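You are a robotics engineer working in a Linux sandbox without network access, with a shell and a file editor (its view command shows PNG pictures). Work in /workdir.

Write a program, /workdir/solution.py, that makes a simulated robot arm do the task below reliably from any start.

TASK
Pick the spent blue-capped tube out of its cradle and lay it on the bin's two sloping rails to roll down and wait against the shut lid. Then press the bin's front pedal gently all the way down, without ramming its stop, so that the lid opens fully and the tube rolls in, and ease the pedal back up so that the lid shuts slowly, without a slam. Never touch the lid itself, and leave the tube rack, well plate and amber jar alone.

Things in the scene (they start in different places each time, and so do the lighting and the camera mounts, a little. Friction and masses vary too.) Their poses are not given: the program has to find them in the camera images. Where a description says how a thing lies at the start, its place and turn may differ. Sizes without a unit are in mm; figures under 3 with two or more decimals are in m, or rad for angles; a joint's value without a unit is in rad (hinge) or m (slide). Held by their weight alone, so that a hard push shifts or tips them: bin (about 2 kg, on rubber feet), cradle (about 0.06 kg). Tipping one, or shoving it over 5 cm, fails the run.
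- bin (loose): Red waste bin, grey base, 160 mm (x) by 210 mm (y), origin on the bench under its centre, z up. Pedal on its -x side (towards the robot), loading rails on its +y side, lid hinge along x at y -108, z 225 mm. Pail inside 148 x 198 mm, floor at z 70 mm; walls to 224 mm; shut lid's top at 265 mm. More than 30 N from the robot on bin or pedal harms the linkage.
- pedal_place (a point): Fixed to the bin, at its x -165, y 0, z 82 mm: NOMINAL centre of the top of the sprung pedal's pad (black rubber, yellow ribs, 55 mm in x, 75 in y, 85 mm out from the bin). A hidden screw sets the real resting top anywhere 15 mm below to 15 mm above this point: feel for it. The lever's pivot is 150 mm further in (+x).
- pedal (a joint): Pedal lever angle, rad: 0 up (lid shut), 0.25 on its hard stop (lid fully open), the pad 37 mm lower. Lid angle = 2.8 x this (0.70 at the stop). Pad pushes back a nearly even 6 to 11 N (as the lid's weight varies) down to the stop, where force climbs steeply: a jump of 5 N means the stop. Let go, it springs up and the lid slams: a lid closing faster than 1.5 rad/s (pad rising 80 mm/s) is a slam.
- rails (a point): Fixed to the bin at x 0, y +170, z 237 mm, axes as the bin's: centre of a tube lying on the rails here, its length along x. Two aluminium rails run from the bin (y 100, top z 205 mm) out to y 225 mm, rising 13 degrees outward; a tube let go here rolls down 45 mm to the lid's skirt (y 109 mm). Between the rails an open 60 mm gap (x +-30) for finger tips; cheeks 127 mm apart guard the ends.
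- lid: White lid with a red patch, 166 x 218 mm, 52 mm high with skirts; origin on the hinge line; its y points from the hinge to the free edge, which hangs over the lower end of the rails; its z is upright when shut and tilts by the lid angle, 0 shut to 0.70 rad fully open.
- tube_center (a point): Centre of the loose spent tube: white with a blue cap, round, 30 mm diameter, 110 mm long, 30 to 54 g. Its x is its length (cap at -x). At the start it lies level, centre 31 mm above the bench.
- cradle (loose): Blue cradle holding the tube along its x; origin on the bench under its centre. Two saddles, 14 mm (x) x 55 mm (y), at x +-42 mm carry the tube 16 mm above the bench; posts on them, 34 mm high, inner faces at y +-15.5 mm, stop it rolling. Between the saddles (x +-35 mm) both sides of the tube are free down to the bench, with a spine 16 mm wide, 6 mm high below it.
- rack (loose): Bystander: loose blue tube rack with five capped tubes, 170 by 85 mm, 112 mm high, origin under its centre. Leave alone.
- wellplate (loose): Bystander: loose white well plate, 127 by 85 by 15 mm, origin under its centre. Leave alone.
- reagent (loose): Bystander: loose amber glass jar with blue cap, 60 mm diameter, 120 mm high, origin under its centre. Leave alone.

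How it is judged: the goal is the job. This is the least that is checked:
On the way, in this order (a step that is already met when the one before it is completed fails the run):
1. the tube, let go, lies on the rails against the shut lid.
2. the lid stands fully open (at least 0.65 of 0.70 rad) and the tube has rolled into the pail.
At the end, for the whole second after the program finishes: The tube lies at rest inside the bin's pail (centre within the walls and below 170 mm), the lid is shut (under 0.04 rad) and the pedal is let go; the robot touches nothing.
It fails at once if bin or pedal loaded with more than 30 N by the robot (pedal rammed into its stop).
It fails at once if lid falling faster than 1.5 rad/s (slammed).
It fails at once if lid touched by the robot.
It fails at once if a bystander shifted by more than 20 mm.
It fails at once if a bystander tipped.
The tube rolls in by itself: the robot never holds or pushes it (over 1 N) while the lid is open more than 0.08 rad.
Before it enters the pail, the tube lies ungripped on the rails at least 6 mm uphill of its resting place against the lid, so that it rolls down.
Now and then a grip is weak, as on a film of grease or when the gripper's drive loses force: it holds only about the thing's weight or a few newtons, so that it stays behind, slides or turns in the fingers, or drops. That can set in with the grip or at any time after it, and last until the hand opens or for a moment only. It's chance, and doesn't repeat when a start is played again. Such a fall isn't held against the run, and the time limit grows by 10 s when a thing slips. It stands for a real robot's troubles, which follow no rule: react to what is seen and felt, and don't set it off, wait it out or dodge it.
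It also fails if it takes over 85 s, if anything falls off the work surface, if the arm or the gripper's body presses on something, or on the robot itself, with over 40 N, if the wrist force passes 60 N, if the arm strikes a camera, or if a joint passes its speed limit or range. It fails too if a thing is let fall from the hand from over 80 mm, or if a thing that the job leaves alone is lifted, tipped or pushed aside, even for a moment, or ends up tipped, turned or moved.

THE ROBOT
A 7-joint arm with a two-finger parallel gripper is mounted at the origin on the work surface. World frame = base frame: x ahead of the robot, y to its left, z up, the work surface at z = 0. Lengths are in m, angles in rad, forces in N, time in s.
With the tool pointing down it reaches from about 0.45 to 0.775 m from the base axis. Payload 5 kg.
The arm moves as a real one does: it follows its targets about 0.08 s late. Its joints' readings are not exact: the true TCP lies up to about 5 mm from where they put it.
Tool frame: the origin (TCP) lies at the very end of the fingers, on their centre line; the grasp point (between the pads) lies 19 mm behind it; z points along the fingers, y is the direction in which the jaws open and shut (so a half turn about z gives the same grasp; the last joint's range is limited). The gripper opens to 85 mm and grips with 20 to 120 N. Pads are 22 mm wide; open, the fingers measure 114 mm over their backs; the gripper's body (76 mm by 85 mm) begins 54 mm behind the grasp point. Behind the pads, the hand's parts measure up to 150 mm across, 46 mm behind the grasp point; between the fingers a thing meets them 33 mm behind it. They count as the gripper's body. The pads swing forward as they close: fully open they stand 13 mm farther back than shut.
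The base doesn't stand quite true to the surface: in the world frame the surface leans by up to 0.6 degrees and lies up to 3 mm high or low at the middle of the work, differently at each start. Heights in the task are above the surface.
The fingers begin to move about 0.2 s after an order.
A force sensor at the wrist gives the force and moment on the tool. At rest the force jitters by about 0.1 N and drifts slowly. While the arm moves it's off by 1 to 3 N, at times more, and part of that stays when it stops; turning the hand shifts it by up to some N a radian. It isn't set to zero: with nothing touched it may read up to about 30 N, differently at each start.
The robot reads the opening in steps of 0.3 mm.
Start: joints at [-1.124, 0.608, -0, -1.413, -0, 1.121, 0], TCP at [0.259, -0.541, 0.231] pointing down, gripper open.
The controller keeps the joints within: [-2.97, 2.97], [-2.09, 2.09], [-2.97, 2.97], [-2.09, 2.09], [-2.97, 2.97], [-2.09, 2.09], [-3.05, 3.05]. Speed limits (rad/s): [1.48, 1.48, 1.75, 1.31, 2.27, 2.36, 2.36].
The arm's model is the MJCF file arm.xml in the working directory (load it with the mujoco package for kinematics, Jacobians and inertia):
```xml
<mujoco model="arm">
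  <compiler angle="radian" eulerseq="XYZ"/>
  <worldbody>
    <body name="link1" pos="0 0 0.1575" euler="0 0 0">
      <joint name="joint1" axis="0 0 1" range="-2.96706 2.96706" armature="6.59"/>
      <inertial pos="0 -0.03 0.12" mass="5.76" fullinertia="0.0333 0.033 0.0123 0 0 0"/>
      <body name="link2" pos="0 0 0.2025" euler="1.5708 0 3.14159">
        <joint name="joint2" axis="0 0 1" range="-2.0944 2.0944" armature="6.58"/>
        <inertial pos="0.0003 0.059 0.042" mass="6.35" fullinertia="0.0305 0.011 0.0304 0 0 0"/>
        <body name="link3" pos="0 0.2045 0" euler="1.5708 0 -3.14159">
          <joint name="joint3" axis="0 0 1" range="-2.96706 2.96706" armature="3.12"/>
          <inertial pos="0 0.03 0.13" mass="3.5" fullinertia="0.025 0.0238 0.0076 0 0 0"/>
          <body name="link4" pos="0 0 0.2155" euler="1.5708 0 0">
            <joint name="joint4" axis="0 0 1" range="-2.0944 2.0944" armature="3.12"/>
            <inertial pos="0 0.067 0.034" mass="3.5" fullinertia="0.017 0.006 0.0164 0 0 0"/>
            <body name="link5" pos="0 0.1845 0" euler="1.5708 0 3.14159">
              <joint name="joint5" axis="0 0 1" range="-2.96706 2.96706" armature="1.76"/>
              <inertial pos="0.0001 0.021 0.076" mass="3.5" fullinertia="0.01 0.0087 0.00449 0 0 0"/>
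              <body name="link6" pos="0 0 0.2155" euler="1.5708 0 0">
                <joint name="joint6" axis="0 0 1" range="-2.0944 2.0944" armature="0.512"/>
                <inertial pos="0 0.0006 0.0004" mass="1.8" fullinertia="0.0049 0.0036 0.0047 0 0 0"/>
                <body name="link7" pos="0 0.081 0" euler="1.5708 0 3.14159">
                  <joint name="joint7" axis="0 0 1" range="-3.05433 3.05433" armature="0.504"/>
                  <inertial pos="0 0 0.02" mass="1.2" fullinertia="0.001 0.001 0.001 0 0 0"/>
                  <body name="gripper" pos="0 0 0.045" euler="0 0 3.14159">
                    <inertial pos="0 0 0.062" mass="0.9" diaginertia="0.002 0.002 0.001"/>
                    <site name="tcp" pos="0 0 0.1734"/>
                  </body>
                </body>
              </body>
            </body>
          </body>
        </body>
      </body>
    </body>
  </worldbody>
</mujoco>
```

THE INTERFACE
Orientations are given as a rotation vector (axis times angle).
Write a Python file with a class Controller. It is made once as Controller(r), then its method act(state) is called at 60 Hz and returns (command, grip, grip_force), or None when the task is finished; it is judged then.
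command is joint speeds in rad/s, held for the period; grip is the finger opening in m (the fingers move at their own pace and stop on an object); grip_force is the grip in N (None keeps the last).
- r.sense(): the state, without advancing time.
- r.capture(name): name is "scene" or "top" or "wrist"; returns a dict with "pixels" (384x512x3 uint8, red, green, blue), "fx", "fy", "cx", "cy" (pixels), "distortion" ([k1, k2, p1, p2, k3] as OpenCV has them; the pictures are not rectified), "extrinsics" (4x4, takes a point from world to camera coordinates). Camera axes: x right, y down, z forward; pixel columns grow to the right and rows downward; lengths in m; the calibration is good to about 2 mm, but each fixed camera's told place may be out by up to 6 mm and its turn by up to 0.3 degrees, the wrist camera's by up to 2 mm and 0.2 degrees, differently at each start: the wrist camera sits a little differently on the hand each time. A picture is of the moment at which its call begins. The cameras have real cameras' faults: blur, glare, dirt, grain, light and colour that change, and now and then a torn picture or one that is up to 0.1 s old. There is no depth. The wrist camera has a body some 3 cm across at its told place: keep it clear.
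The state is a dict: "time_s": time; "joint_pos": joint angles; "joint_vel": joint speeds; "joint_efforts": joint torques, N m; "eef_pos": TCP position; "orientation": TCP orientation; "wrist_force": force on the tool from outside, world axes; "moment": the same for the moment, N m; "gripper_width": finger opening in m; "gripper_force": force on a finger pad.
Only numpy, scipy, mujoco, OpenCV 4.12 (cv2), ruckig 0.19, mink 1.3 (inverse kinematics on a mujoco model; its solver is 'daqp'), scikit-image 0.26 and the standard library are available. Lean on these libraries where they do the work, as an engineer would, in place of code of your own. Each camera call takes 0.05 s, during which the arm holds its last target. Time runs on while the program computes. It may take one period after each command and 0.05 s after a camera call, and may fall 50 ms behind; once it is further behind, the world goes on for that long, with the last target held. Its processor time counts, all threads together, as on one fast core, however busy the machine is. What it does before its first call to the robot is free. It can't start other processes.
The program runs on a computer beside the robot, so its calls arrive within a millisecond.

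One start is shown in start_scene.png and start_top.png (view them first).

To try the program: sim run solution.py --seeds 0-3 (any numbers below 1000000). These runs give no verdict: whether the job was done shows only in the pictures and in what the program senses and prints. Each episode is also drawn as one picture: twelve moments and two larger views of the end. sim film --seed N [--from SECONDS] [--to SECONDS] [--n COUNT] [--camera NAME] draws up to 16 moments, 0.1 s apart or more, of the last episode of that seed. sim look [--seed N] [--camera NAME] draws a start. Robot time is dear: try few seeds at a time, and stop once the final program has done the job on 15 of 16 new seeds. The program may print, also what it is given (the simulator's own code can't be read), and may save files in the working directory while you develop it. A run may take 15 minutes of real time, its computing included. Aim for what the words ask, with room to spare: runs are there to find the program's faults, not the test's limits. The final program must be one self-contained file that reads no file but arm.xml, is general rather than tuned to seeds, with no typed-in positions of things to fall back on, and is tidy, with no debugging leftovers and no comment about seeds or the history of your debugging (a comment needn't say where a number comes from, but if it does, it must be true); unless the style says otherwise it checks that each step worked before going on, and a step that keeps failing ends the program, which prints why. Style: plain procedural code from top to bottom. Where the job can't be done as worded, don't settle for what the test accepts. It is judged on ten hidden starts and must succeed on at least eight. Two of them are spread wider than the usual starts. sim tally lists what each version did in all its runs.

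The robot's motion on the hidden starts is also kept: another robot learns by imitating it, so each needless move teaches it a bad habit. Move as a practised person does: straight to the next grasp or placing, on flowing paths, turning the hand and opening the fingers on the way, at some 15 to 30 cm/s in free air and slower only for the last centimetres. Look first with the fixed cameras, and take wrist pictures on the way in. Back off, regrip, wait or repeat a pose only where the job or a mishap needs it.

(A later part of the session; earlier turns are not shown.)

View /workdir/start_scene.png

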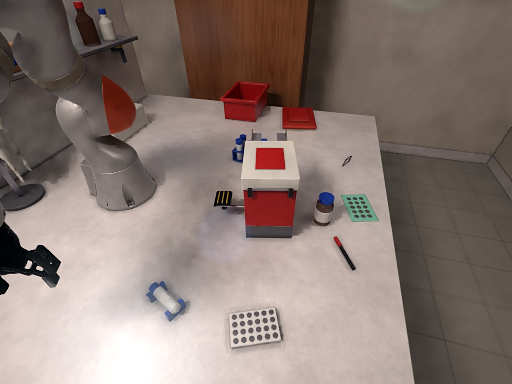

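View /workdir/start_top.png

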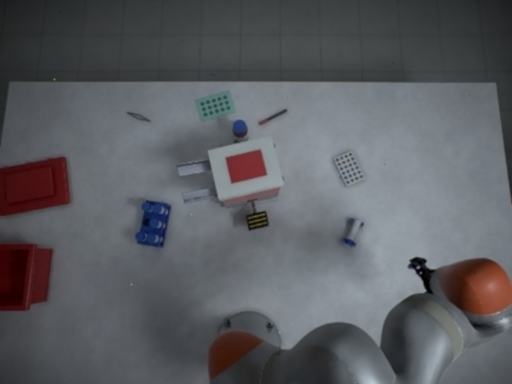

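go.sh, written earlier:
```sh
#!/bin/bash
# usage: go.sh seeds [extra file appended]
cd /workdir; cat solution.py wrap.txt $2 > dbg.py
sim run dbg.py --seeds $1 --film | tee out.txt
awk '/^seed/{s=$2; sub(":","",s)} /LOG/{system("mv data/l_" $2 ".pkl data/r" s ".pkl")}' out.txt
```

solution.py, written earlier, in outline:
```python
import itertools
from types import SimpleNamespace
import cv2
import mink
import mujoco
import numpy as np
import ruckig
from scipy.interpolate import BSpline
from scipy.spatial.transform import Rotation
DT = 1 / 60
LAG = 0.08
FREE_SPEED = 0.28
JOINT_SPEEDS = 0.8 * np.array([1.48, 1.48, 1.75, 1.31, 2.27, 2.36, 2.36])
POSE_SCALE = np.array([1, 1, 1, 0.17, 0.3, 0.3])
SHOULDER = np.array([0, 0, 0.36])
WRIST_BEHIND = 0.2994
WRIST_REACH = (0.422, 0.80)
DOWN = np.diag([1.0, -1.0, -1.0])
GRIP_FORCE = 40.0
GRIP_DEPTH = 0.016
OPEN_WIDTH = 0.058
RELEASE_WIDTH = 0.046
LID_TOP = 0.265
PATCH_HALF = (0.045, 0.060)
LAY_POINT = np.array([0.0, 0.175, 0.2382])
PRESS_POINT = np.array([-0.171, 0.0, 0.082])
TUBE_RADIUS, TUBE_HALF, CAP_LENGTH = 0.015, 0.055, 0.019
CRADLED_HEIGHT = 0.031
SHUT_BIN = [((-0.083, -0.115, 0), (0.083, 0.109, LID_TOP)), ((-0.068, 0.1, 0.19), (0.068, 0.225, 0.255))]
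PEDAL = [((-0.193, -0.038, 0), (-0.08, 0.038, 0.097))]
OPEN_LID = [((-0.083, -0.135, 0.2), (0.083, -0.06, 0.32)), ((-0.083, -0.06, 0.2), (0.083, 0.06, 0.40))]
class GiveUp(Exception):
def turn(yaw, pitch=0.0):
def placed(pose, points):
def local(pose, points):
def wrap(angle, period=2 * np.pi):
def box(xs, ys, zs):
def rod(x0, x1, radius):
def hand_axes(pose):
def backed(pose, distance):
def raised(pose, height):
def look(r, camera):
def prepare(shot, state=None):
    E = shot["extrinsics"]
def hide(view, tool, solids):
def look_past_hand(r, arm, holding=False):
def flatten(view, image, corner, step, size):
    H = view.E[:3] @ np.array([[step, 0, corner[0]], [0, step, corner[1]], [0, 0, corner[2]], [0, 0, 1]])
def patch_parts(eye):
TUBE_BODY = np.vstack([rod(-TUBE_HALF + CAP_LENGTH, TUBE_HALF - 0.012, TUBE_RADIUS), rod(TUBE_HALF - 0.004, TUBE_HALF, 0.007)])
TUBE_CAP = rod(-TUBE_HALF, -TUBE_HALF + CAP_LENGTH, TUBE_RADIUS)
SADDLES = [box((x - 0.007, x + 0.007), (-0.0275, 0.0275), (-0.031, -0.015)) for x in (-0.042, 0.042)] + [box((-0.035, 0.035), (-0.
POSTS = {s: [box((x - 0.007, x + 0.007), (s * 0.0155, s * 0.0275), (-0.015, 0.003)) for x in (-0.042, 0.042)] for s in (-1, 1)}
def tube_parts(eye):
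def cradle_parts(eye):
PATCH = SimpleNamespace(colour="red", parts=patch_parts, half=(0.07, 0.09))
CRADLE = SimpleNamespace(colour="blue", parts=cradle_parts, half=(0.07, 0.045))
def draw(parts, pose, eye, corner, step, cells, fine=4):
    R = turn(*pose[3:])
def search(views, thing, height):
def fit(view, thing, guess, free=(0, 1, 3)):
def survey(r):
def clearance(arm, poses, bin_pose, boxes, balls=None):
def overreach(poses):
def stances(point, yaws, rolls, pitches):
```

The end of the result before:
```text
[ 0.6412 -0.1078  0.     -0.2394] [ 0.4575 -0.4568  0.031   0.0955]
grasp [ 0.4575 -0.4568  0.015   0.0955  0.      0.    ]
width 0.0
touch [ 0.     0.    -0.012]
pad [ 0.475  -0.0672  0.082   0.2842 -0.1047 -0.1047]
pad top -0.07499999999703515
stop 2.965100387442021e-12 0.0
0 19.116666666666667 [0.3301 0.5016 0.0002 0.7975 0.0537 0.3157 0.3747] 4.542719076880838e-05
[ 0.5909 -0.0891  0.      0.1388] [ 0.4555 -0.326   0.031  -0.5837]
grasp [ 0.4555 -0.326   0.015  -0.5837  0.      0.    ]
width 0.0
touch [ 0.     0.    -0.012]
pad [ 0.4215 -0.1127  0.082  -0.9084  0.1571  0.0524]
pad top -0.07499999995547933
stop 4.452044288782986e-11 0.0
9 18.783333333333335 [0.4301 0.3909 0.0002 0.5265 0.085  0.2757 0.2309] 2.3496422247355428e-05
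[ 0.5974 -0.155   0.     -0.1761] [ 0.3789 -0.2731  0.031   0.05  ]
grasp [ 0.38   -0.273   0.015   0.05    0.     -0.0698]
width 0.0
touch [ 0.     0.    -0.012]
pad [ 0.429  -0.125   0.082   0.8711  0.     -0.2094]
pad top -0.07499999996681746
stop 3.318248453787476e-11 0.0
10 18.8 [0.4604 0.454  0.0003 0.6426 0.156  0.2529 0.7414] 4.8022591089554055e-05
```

```bash
cd /workdir; time ./go.sh 0; ls pics
```

```text
seed 0: ran (21.16 s, 0.09 s of it while the program computed)
  peaks (forces smoothed over 0.04 s; joint_speed as a share of its limit): {'wrist_N': 21.56, 'joint_speed': 0.75}
  printed:
    LOG 46e1d6
    [ 0.6409 -0.107   0.     -0.2422] [ 0.4574 -0.4569  0.031   0.0929]
    grasp [ 0.4574 -0.4569  0.015   0.0929  0.      0.    ]
    cradle [ 0.0022 -0.0027  0.0006  0.019 ] 0.9594296296834728
    cradle [ 0.0016 -0.0035  0.0002  0.0175] 0.9543647769320237
    cradle [ 0.0009 -0.0038 -0.0002  0.0177] 0.952098606915798
    width 0.028971
    patch [-0.002  -0.0049  0.0025  0.0279] 0.9843365443937846
    patch [-0.0023 -0.0055  0.0021  0.0177] 0.9978846006944198
    patch [0.0011 0.0042 0.0077 0.017 ] 0.9980960621149958
    touch [ 0.     -0.     -0.0003]
    pad [ 0.4722 -0.0738  0.0845  0.2992 -0.1047 -0.1047]
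    pad top 0.012856862457544041
    stop 0.04048106645343358 9.227979539556792
seed 0 drawn, picture: /workdir/pics/film_13_0.png
1 run
film_13_0.png
look_1.png
look_2.png
look_3.png
look_4.png
look_5.png
m_scene.png
m_top.png
m_wrist.png
z.png

real	0m36.876s
user	0m0.042s
sys	0m0.019s
```

View /workdir/pics/film_13_0.png

```bash
cd /workdir; cat > lg.py <<'E'
import pickle,numpy as np,cv2,sys
def load(s):
    caps=[];ticks=[]
    with open(f'data/r{s}.pkl','rb') as f:
        while True:
            try: x=pickle.load(f)
            except Exception: break
            (caps if x[0]=='cap' else ticks).append(x[1:])
    return caps,ticks
def sheet(ims,n,path):
    ims=list(ims)
    while len(ims)%n: ims.append(ims[0]*0)
    cv2.imwrite(path,np.vstack([np.hstack(ims[k:k+n]) for k in range(0,len(ims),n)])[...,::-1])
def plot(t,series,W=1500,H=220):
    out=[]
    for name,Y in series:
        Y=np.array(Y).reshape(len(t),-1);im=np.full((H,W,3),255,'u1');lo,hi=Y.min(),Y.max()+1e-9
        for s in range(int(t[0])+1,int(t[-1])+1):
            x=int((s-t[0])/(t[-1]-t[0])*(W-1));cv2.line(im,(x,0),(x,H),(220,220,220));cv2.putText(im,str(s),(x,H-3),0,.4,(0,0,0))
        for k,y in enumerate(Y.T):
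            cv2.polylines(im,[np.c_[(t-t[0])/(t[-1]-t[0])*(W-1),(hi-y)/(hi-lo)*(H-20)+5].astype('i4')],False,[(220,0,0),(0,160,0),(0,0,220)][k%3])
        cv2.putText(im,f'{name} [{lo:.4g},{hi:.4g}]',(5,15),0,.5,(0,0,0));out.append(im)
    return np.vstack(out)
if __name__=='__main__':
    caps,T=load(sys.argv[1]);ims=[]
    for n,st,c in caps[3:]:
        im=c['pixels'].copy();cv2.putText(im,f"{st['time_s']:.2f}",(5,20),0,.6,(255,255,0),2);ims.append(im)
    sheet(ims,4,'pics/caps.png')
    t=np.array([x[0]['time_s'] for x in T]);g=lambda k:np.array([x[0][k] for x in T])
    P=g('eef_pos');v=np.linalg.norm(np.gradient(P,t,axis=0),axis=1)
    cv2.imwrite('pics/plot.png',plot(t,[('F',g('wrist_force')-g('wrist_force')[0]),('z',P[:,2]),('v',v),('err',np.clip(P-np.array([x[1][:3] for x in T]),-.004,.004)),('w',g('gripper_width')),('gf',g('gripper_force')),('cpu',np.minimum([x[4] for x in T],.1))])[...,::-1])
E
python lg.py 0
```

View /workdir/pics/caps.png

View /workdir/pics/plot.png

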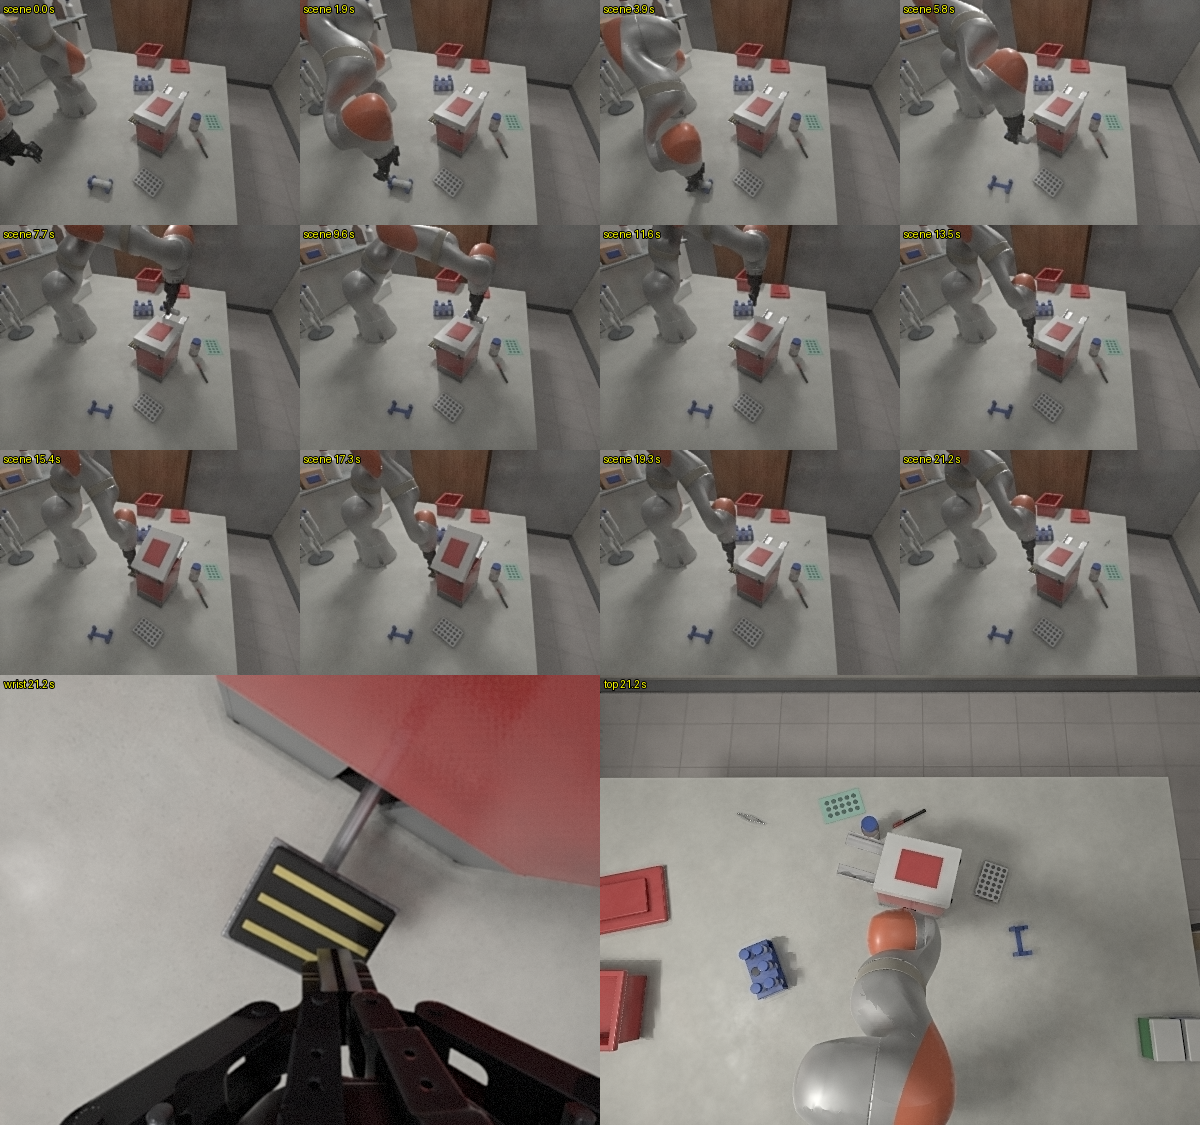

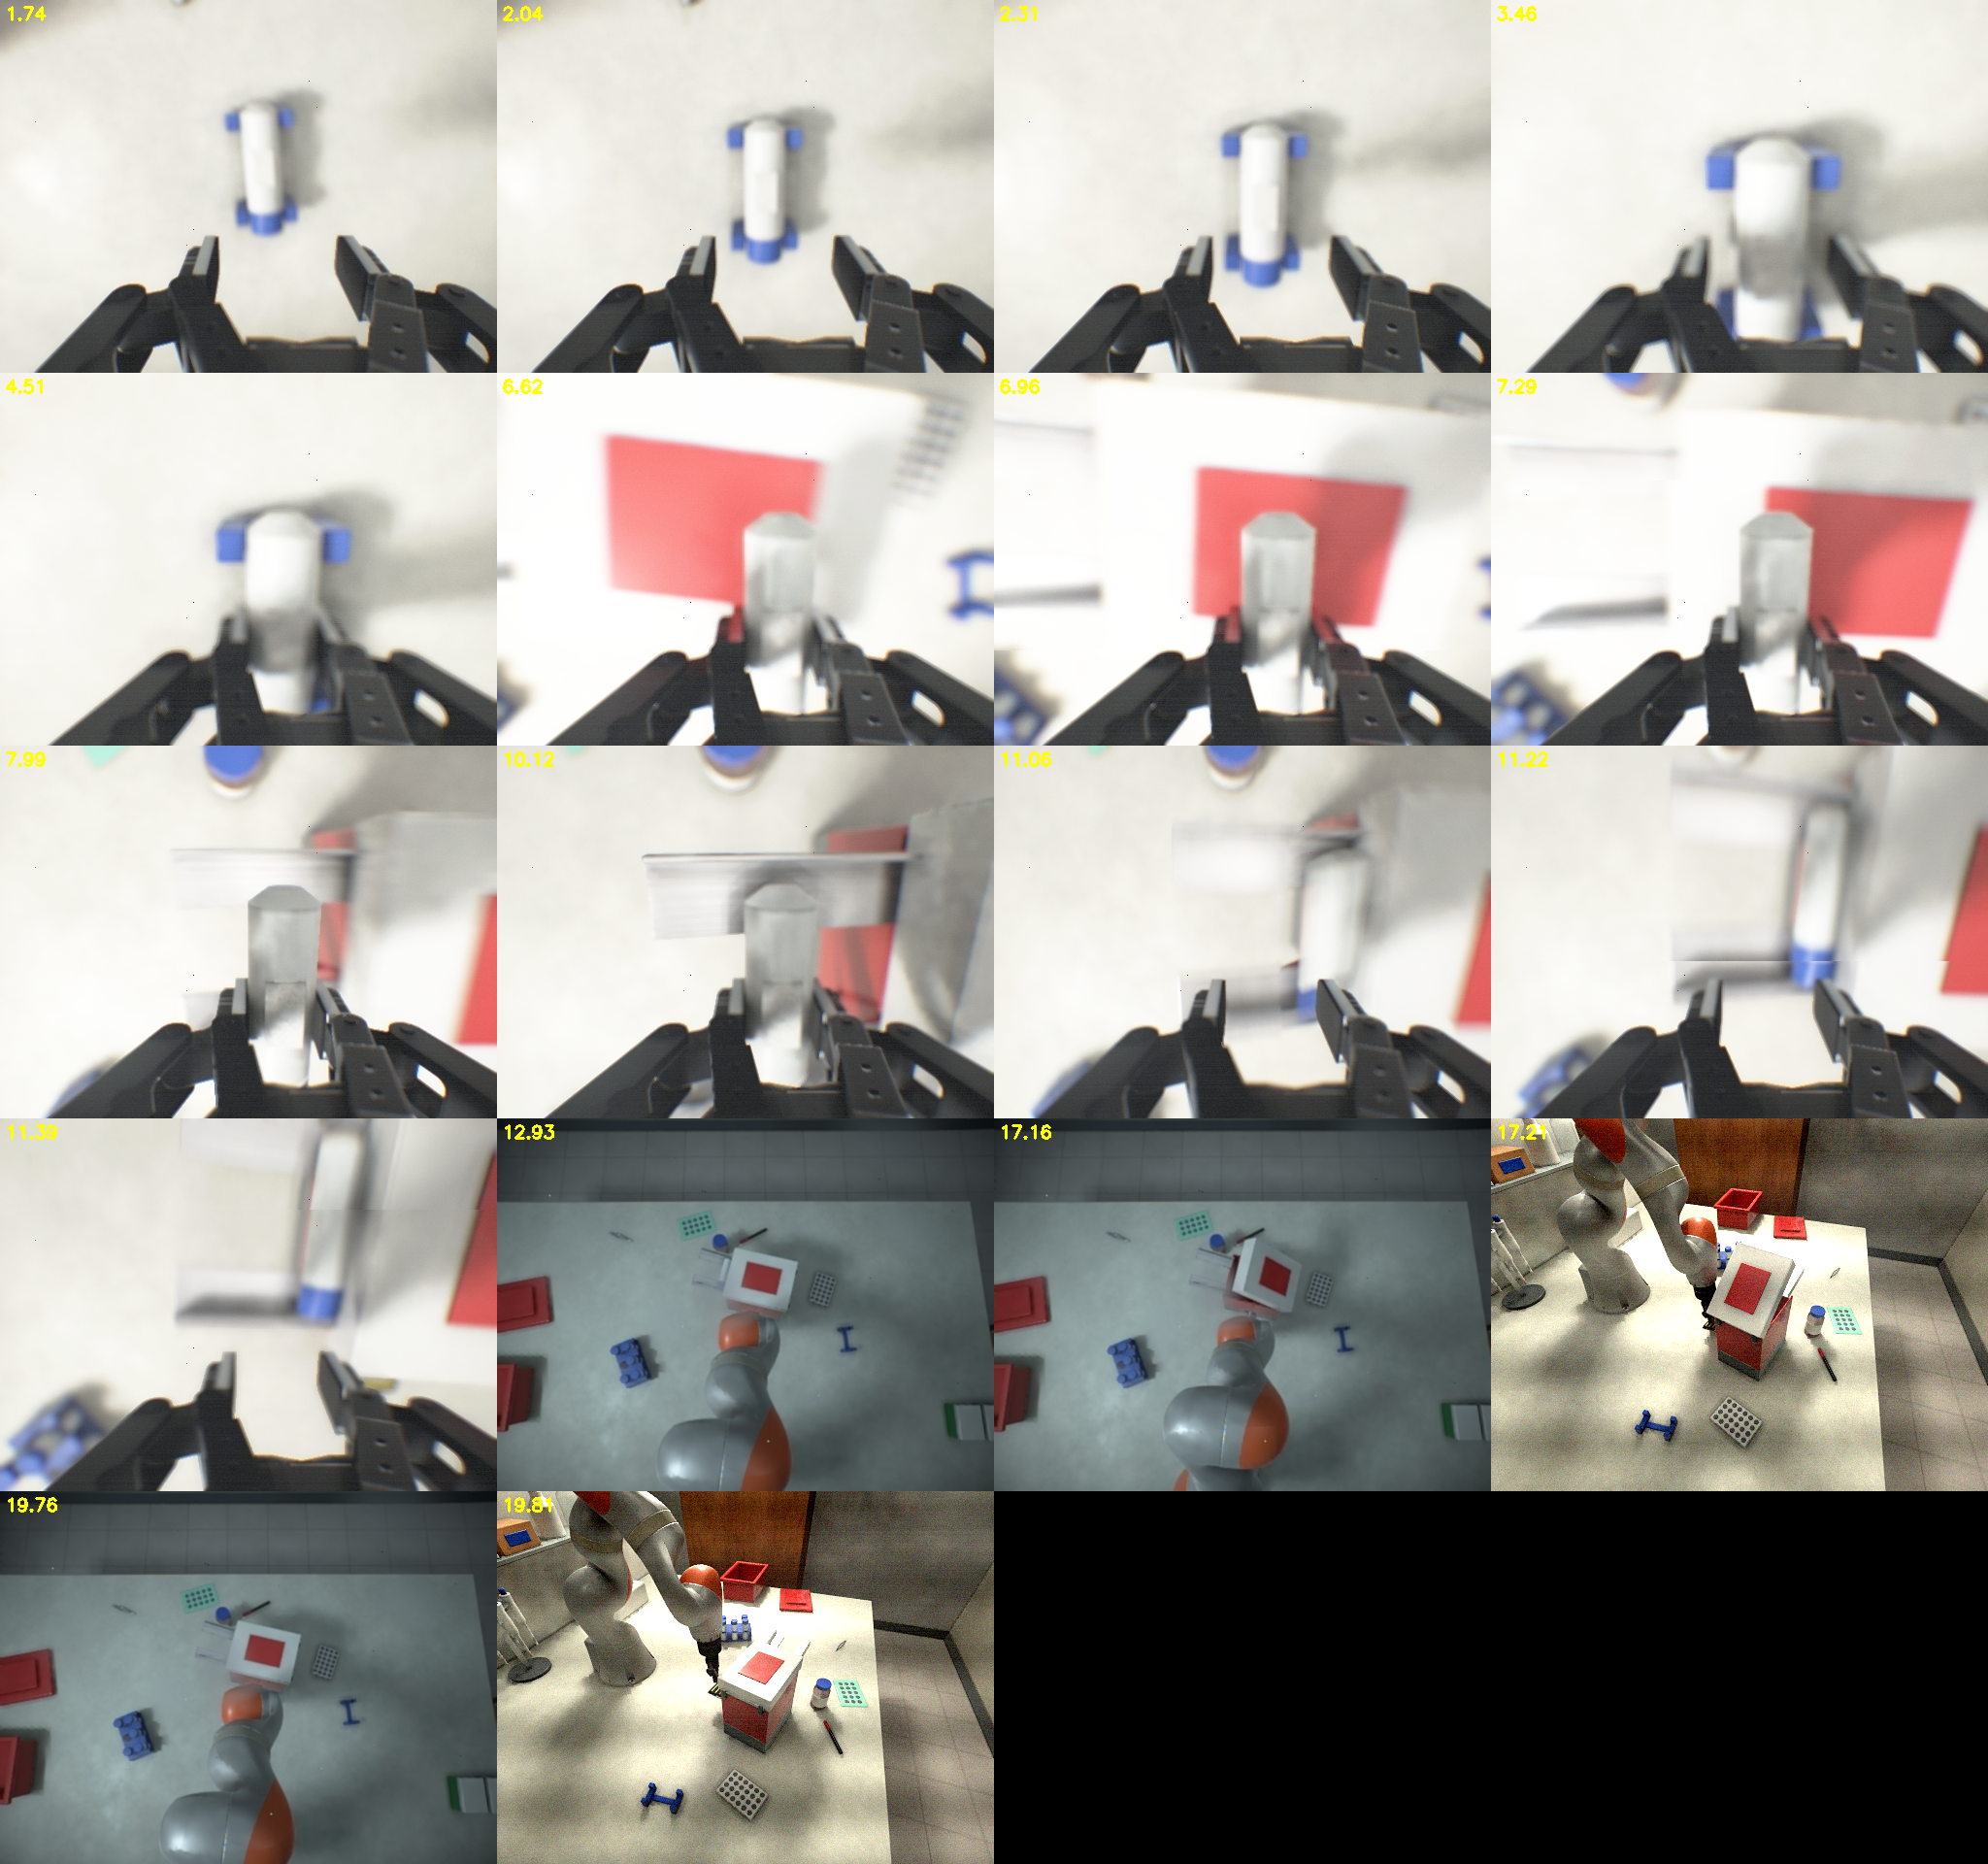

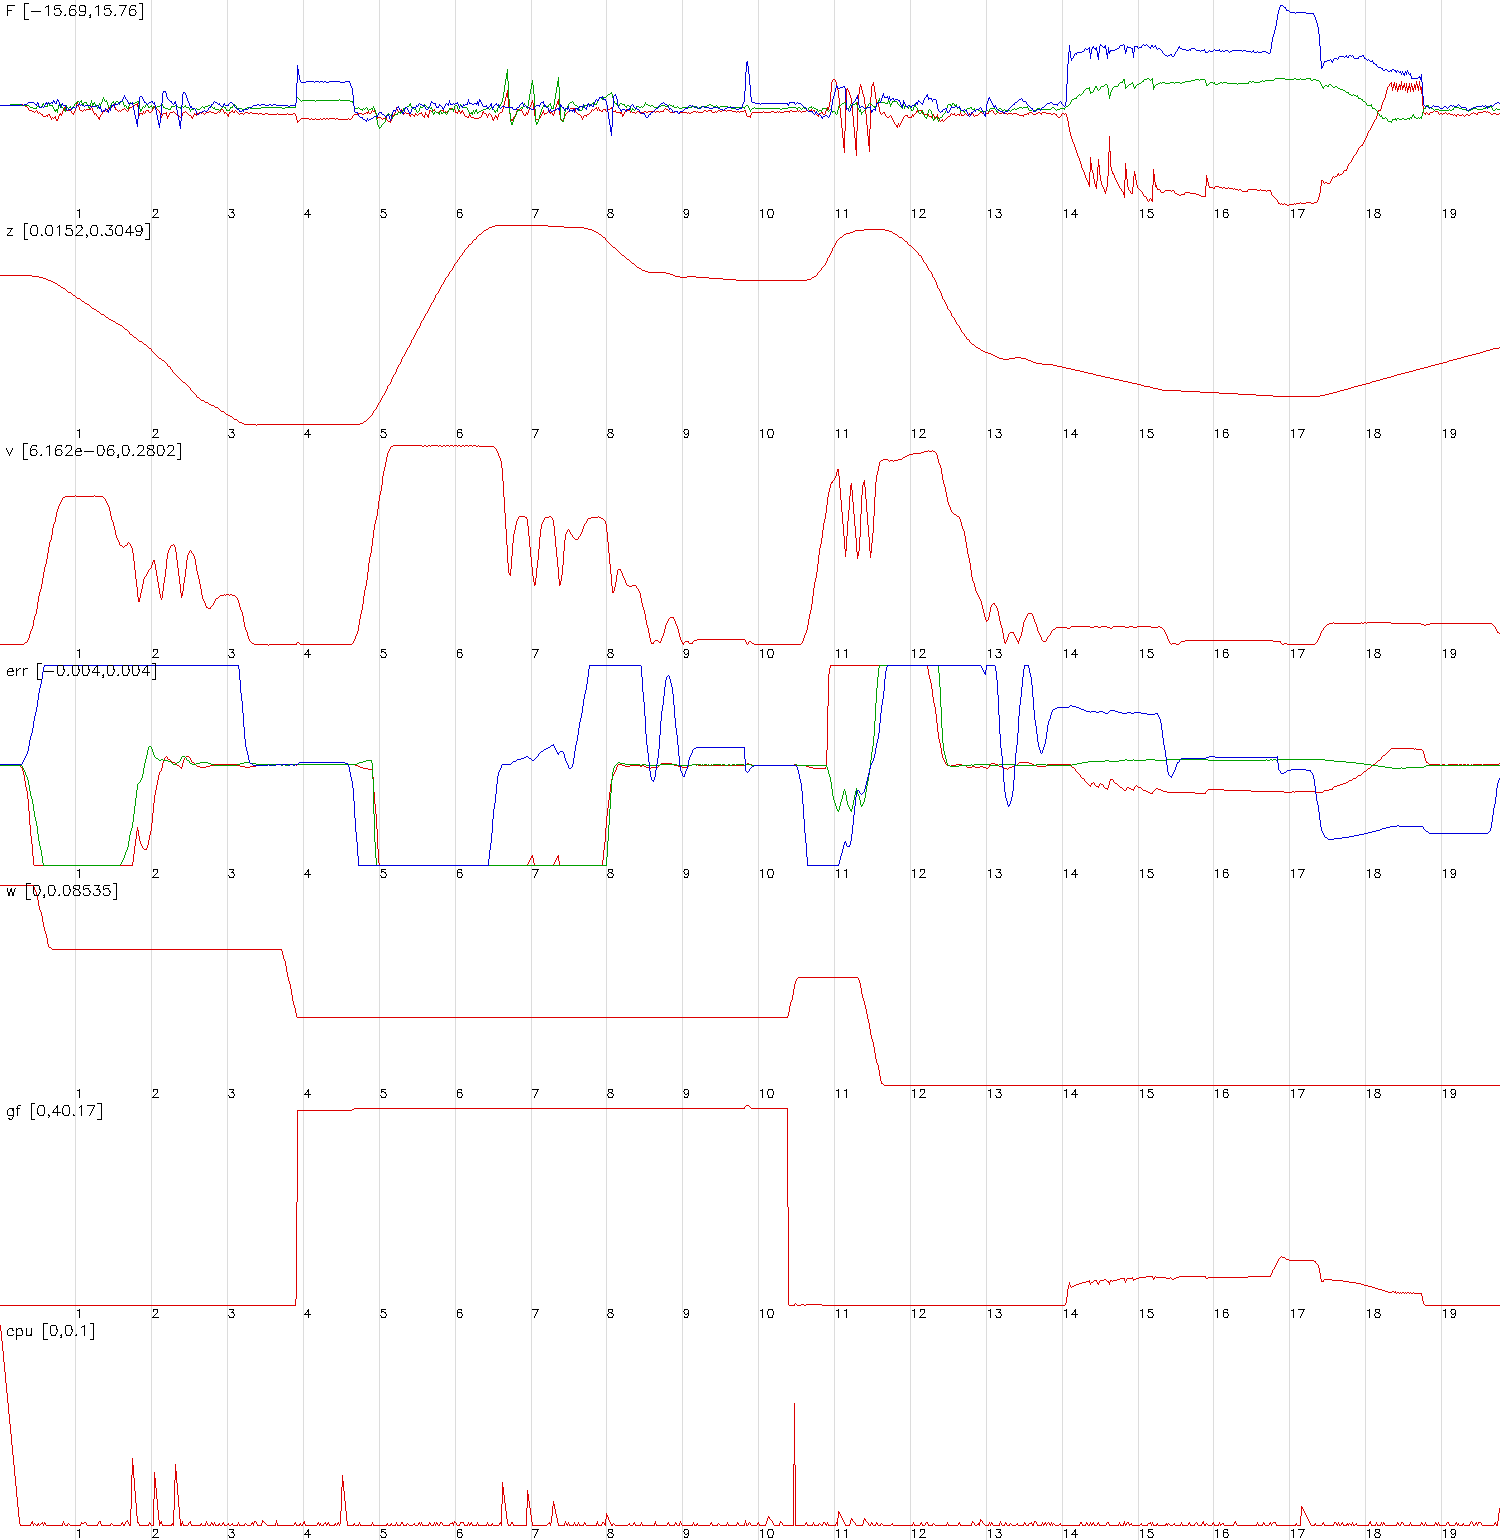

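```bash
cd /workdir; cat > ex3.py <<'E'
from lg import *
import solution as S
from scipy.spatial.transform import Rotation as Ro
np.set_printoptions(precision=4,suppress=True,linewidth=200)
caps,T=load(0);ims=[]
for k in (5,7,9,14):
    n,st,c=caps[k];v=S.prepare(c)
    R=Ro.from_rotvec(st['orientation']).as_matrix()@S.DOWN;M=np.eye(4);M[:3,:3]=R;M[:3,3]=st['eef_pos']
    v.E=v.E@M
    z=.016 if k in(7,9) else (.031-st['eef_pos'][2] if k==5 else .227-st['eef_pos'][2])
    cx,cy=(0,0) if k!=14 else (.06,-.05)
    im=S.flatten(v,c['pixels'],np.array([cx-.08,cy-.05,z]),.0002,(800,500))
    for x in range(0,800,50): cv2.line(im,(x,240),(x,260),(0,255,0))
    for y in (175,325): cv2.line(im,(0,y),(800,y),(0,255,0))
    cv2.line(im,(675,0),(675,500),(0,255,0));cv2.line(im,(125,0),(125,500),(0,255,0))
    ims.append(im)
sheet(ims,2,'pics/z.png')
for x in T:
    st=x[0]
    if 13.9<st['time_s']<18.9 and int(st['time_s']*60)%6==0: print(round(st['time_s'],2),st['eef_pos'],st['wrist_force']-T[760][0]['wrist_force'])
E
python ex3.py; sim film --seed 0 --from 16.8 --to 17.2 --n 2 --camera top
```

View /workdir/pics/z.png

```text
13.91 [ 0.4722 -0.0738  0.1014] [-0.1882 -0.0645  0.7842]
14.01 [ 0.4722 -0.0738  0.099 ] [-0.0515  0.0481  0.6788]
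14.11 [ 0.4722 -0.0738  0.0966] [-3.2029  0.8695  8.4733]
14.21 [ 0.4719 -0.0738  0.094 ] [-6.4236  1.9132  8.8264]
14.31 [ 0.4715 -0.0737  0.0914] [-9.9569  3.1044  9.5361]
14.41 [ 0.4715 -0.0737  0.0888] [-9.6873  2.8142  9.8035]
14.51 [ 0.4714 -0.0737  0.0863] [-10.2848   3.2865  10.2013]
14.61 [ 0.4713 -0.0737  0.0838] [-8.5074  2.8719  9.6027]
14.71 [ 0.4714 -0.0737  0.0813] [-10.4208   3.5824   9.4239]
14.81 [ 0.4712 -0.0736  0.0788] [-12.4992   4.6172  10.1487]
14.91 [ 0.4712 -0.0736  0.0763] [-12.5296   4.0538   9.5194]
15.01 [ 0.4713 -0.0736  0.0738] [-11.8592   3.8852   9.5555]
15.11 [ 0.4711 -0.0736  0.0712] [-13.1927   4.6882  10.0819]
15.21 [ 0.4711 -0.0736  0.0687] [-8.8835  3.0078  9.6572]
15.31 [ 0.4712 -0.0736  0.0663] [-12.3951   4.016    9.197 ]
15.41 [ 0.4711 -0.0736  0.0646] [-12.1828   4.0187   8.4019]
15.51 [ 0.4711 -0.0736  0.0646] [-12.6744   4.129    9.0733]
15.61 [ 0.4711 -0.0736  0.0643] [-12.7183   4.2369   9.3804]
15.71 [ 0.4711 -0.0736  0.0637] [-12.534    4.5736   9.5386]
15.81 [ 0.471  -0.0736  0.0631] [-12.9348   4.494    9.1869]
15.91 [ 0.4711 -0.0736  0.0625] [-9.8285  3.752   8.9524]
16.01 [ 0.4712 -0.0736  0.0619] [-11.7555   4.1736   9.4155]
16.11 [ 0.4712 -0.0736  0.0613] [-11.7856   4.091    9.2465]
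16.21 [ 0.4712 -0.0736  0.0607] [-11.841    3.9691   8.936 ]
16.31 [ 0.4711 -0.0736  0.0601] [-12.0464   3.9231   9.1595]
16.41 [ 0.4711 -0.0736  0.0595] [-12.2499   4.0512   9.2422]
16.51 [ 0.4711 -0.0736  0.0589] [-11.9366   4.3657   9.0581]
16.61 [ 0.4711 -0.0736  0.0583] [-11.9828   4.3397   8.8806]
16.71 [ 0.4711 -0.0736  0.0577] [-12.1777   4.498    8.8683]
16.81 [ 0.4711 -0.0736  0.0571] [-13.4081   4.7369  12.6541]
16.91 [ 0.4711 -0.0736  0.0567] [-14.2748   4.78    16.2209]
17.01 [ 0.4711 -0.0736  0.0568] [-14.2824   4.6227  15.2141]
17.11 [ 0.4711 -0.0736  0.0568] [-14.1966   4.7286  15.2154]
17.31 [ 0.4711 -0.0736  0.0568] [-14.1744   4.6854  14.9681]
17.41 [ 0.4711 -0.0736  0.0573] [-12.3135   4.206    8.7275]
17.51 [ 0.4712 -0.0736  0.0597] [-11.0154   3.5115   7.5603]
17.61 [ 0.4713 -0.0737  0.0627] [-9.9339  3.5296  7.9622]
17.71 [ 0.4714 -0.0737  0.0658] [-9.3167  2.8657  8.2783]
17.81 [ 0.4716 -0.0737  0.0688] [-7.6036  2.1897  8.2898]
17.91 [ 0.4717 -0.0738  0.0719] [-5.7326  1.7316  7.8788]
18.01 [ 0.4719 -0.0738  0.0749] [-3.8147  0.9545  7.7262]
18.11 [ 0.4722 -0.0738  0.078 ] [-1.4107  0.0731  7.1183]
18.21 [ 0.4724 -0.0739  0.0811] [ 0.9115 -1.0061  6.3426]
18.31 [ 0.4727 -0.0739  0.0842] [ 4.1753 -1.9027  5.9716]
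18.41 [ 0.4728 -0.0739  0.0872] [ 4.7601 -1.8519  5.7123]
18.51 [ 0.4728 -0.0739  0.0902] [ 4.7113 -1.656   5.3407]
18.61 [ 0.4728 -0.0739  0.0932] [ 4.6171 -1.4233  4.8258]
18.71 [ 0.4728 -0.0739  0.0962] [ 5.0376 -1.5249  5.0515]
18.81 [ 0.4723 -0.0739  0.099 ] [0.0662 0.4903 0.3457]
picture: /workdir/pics/part_0_0.png
```

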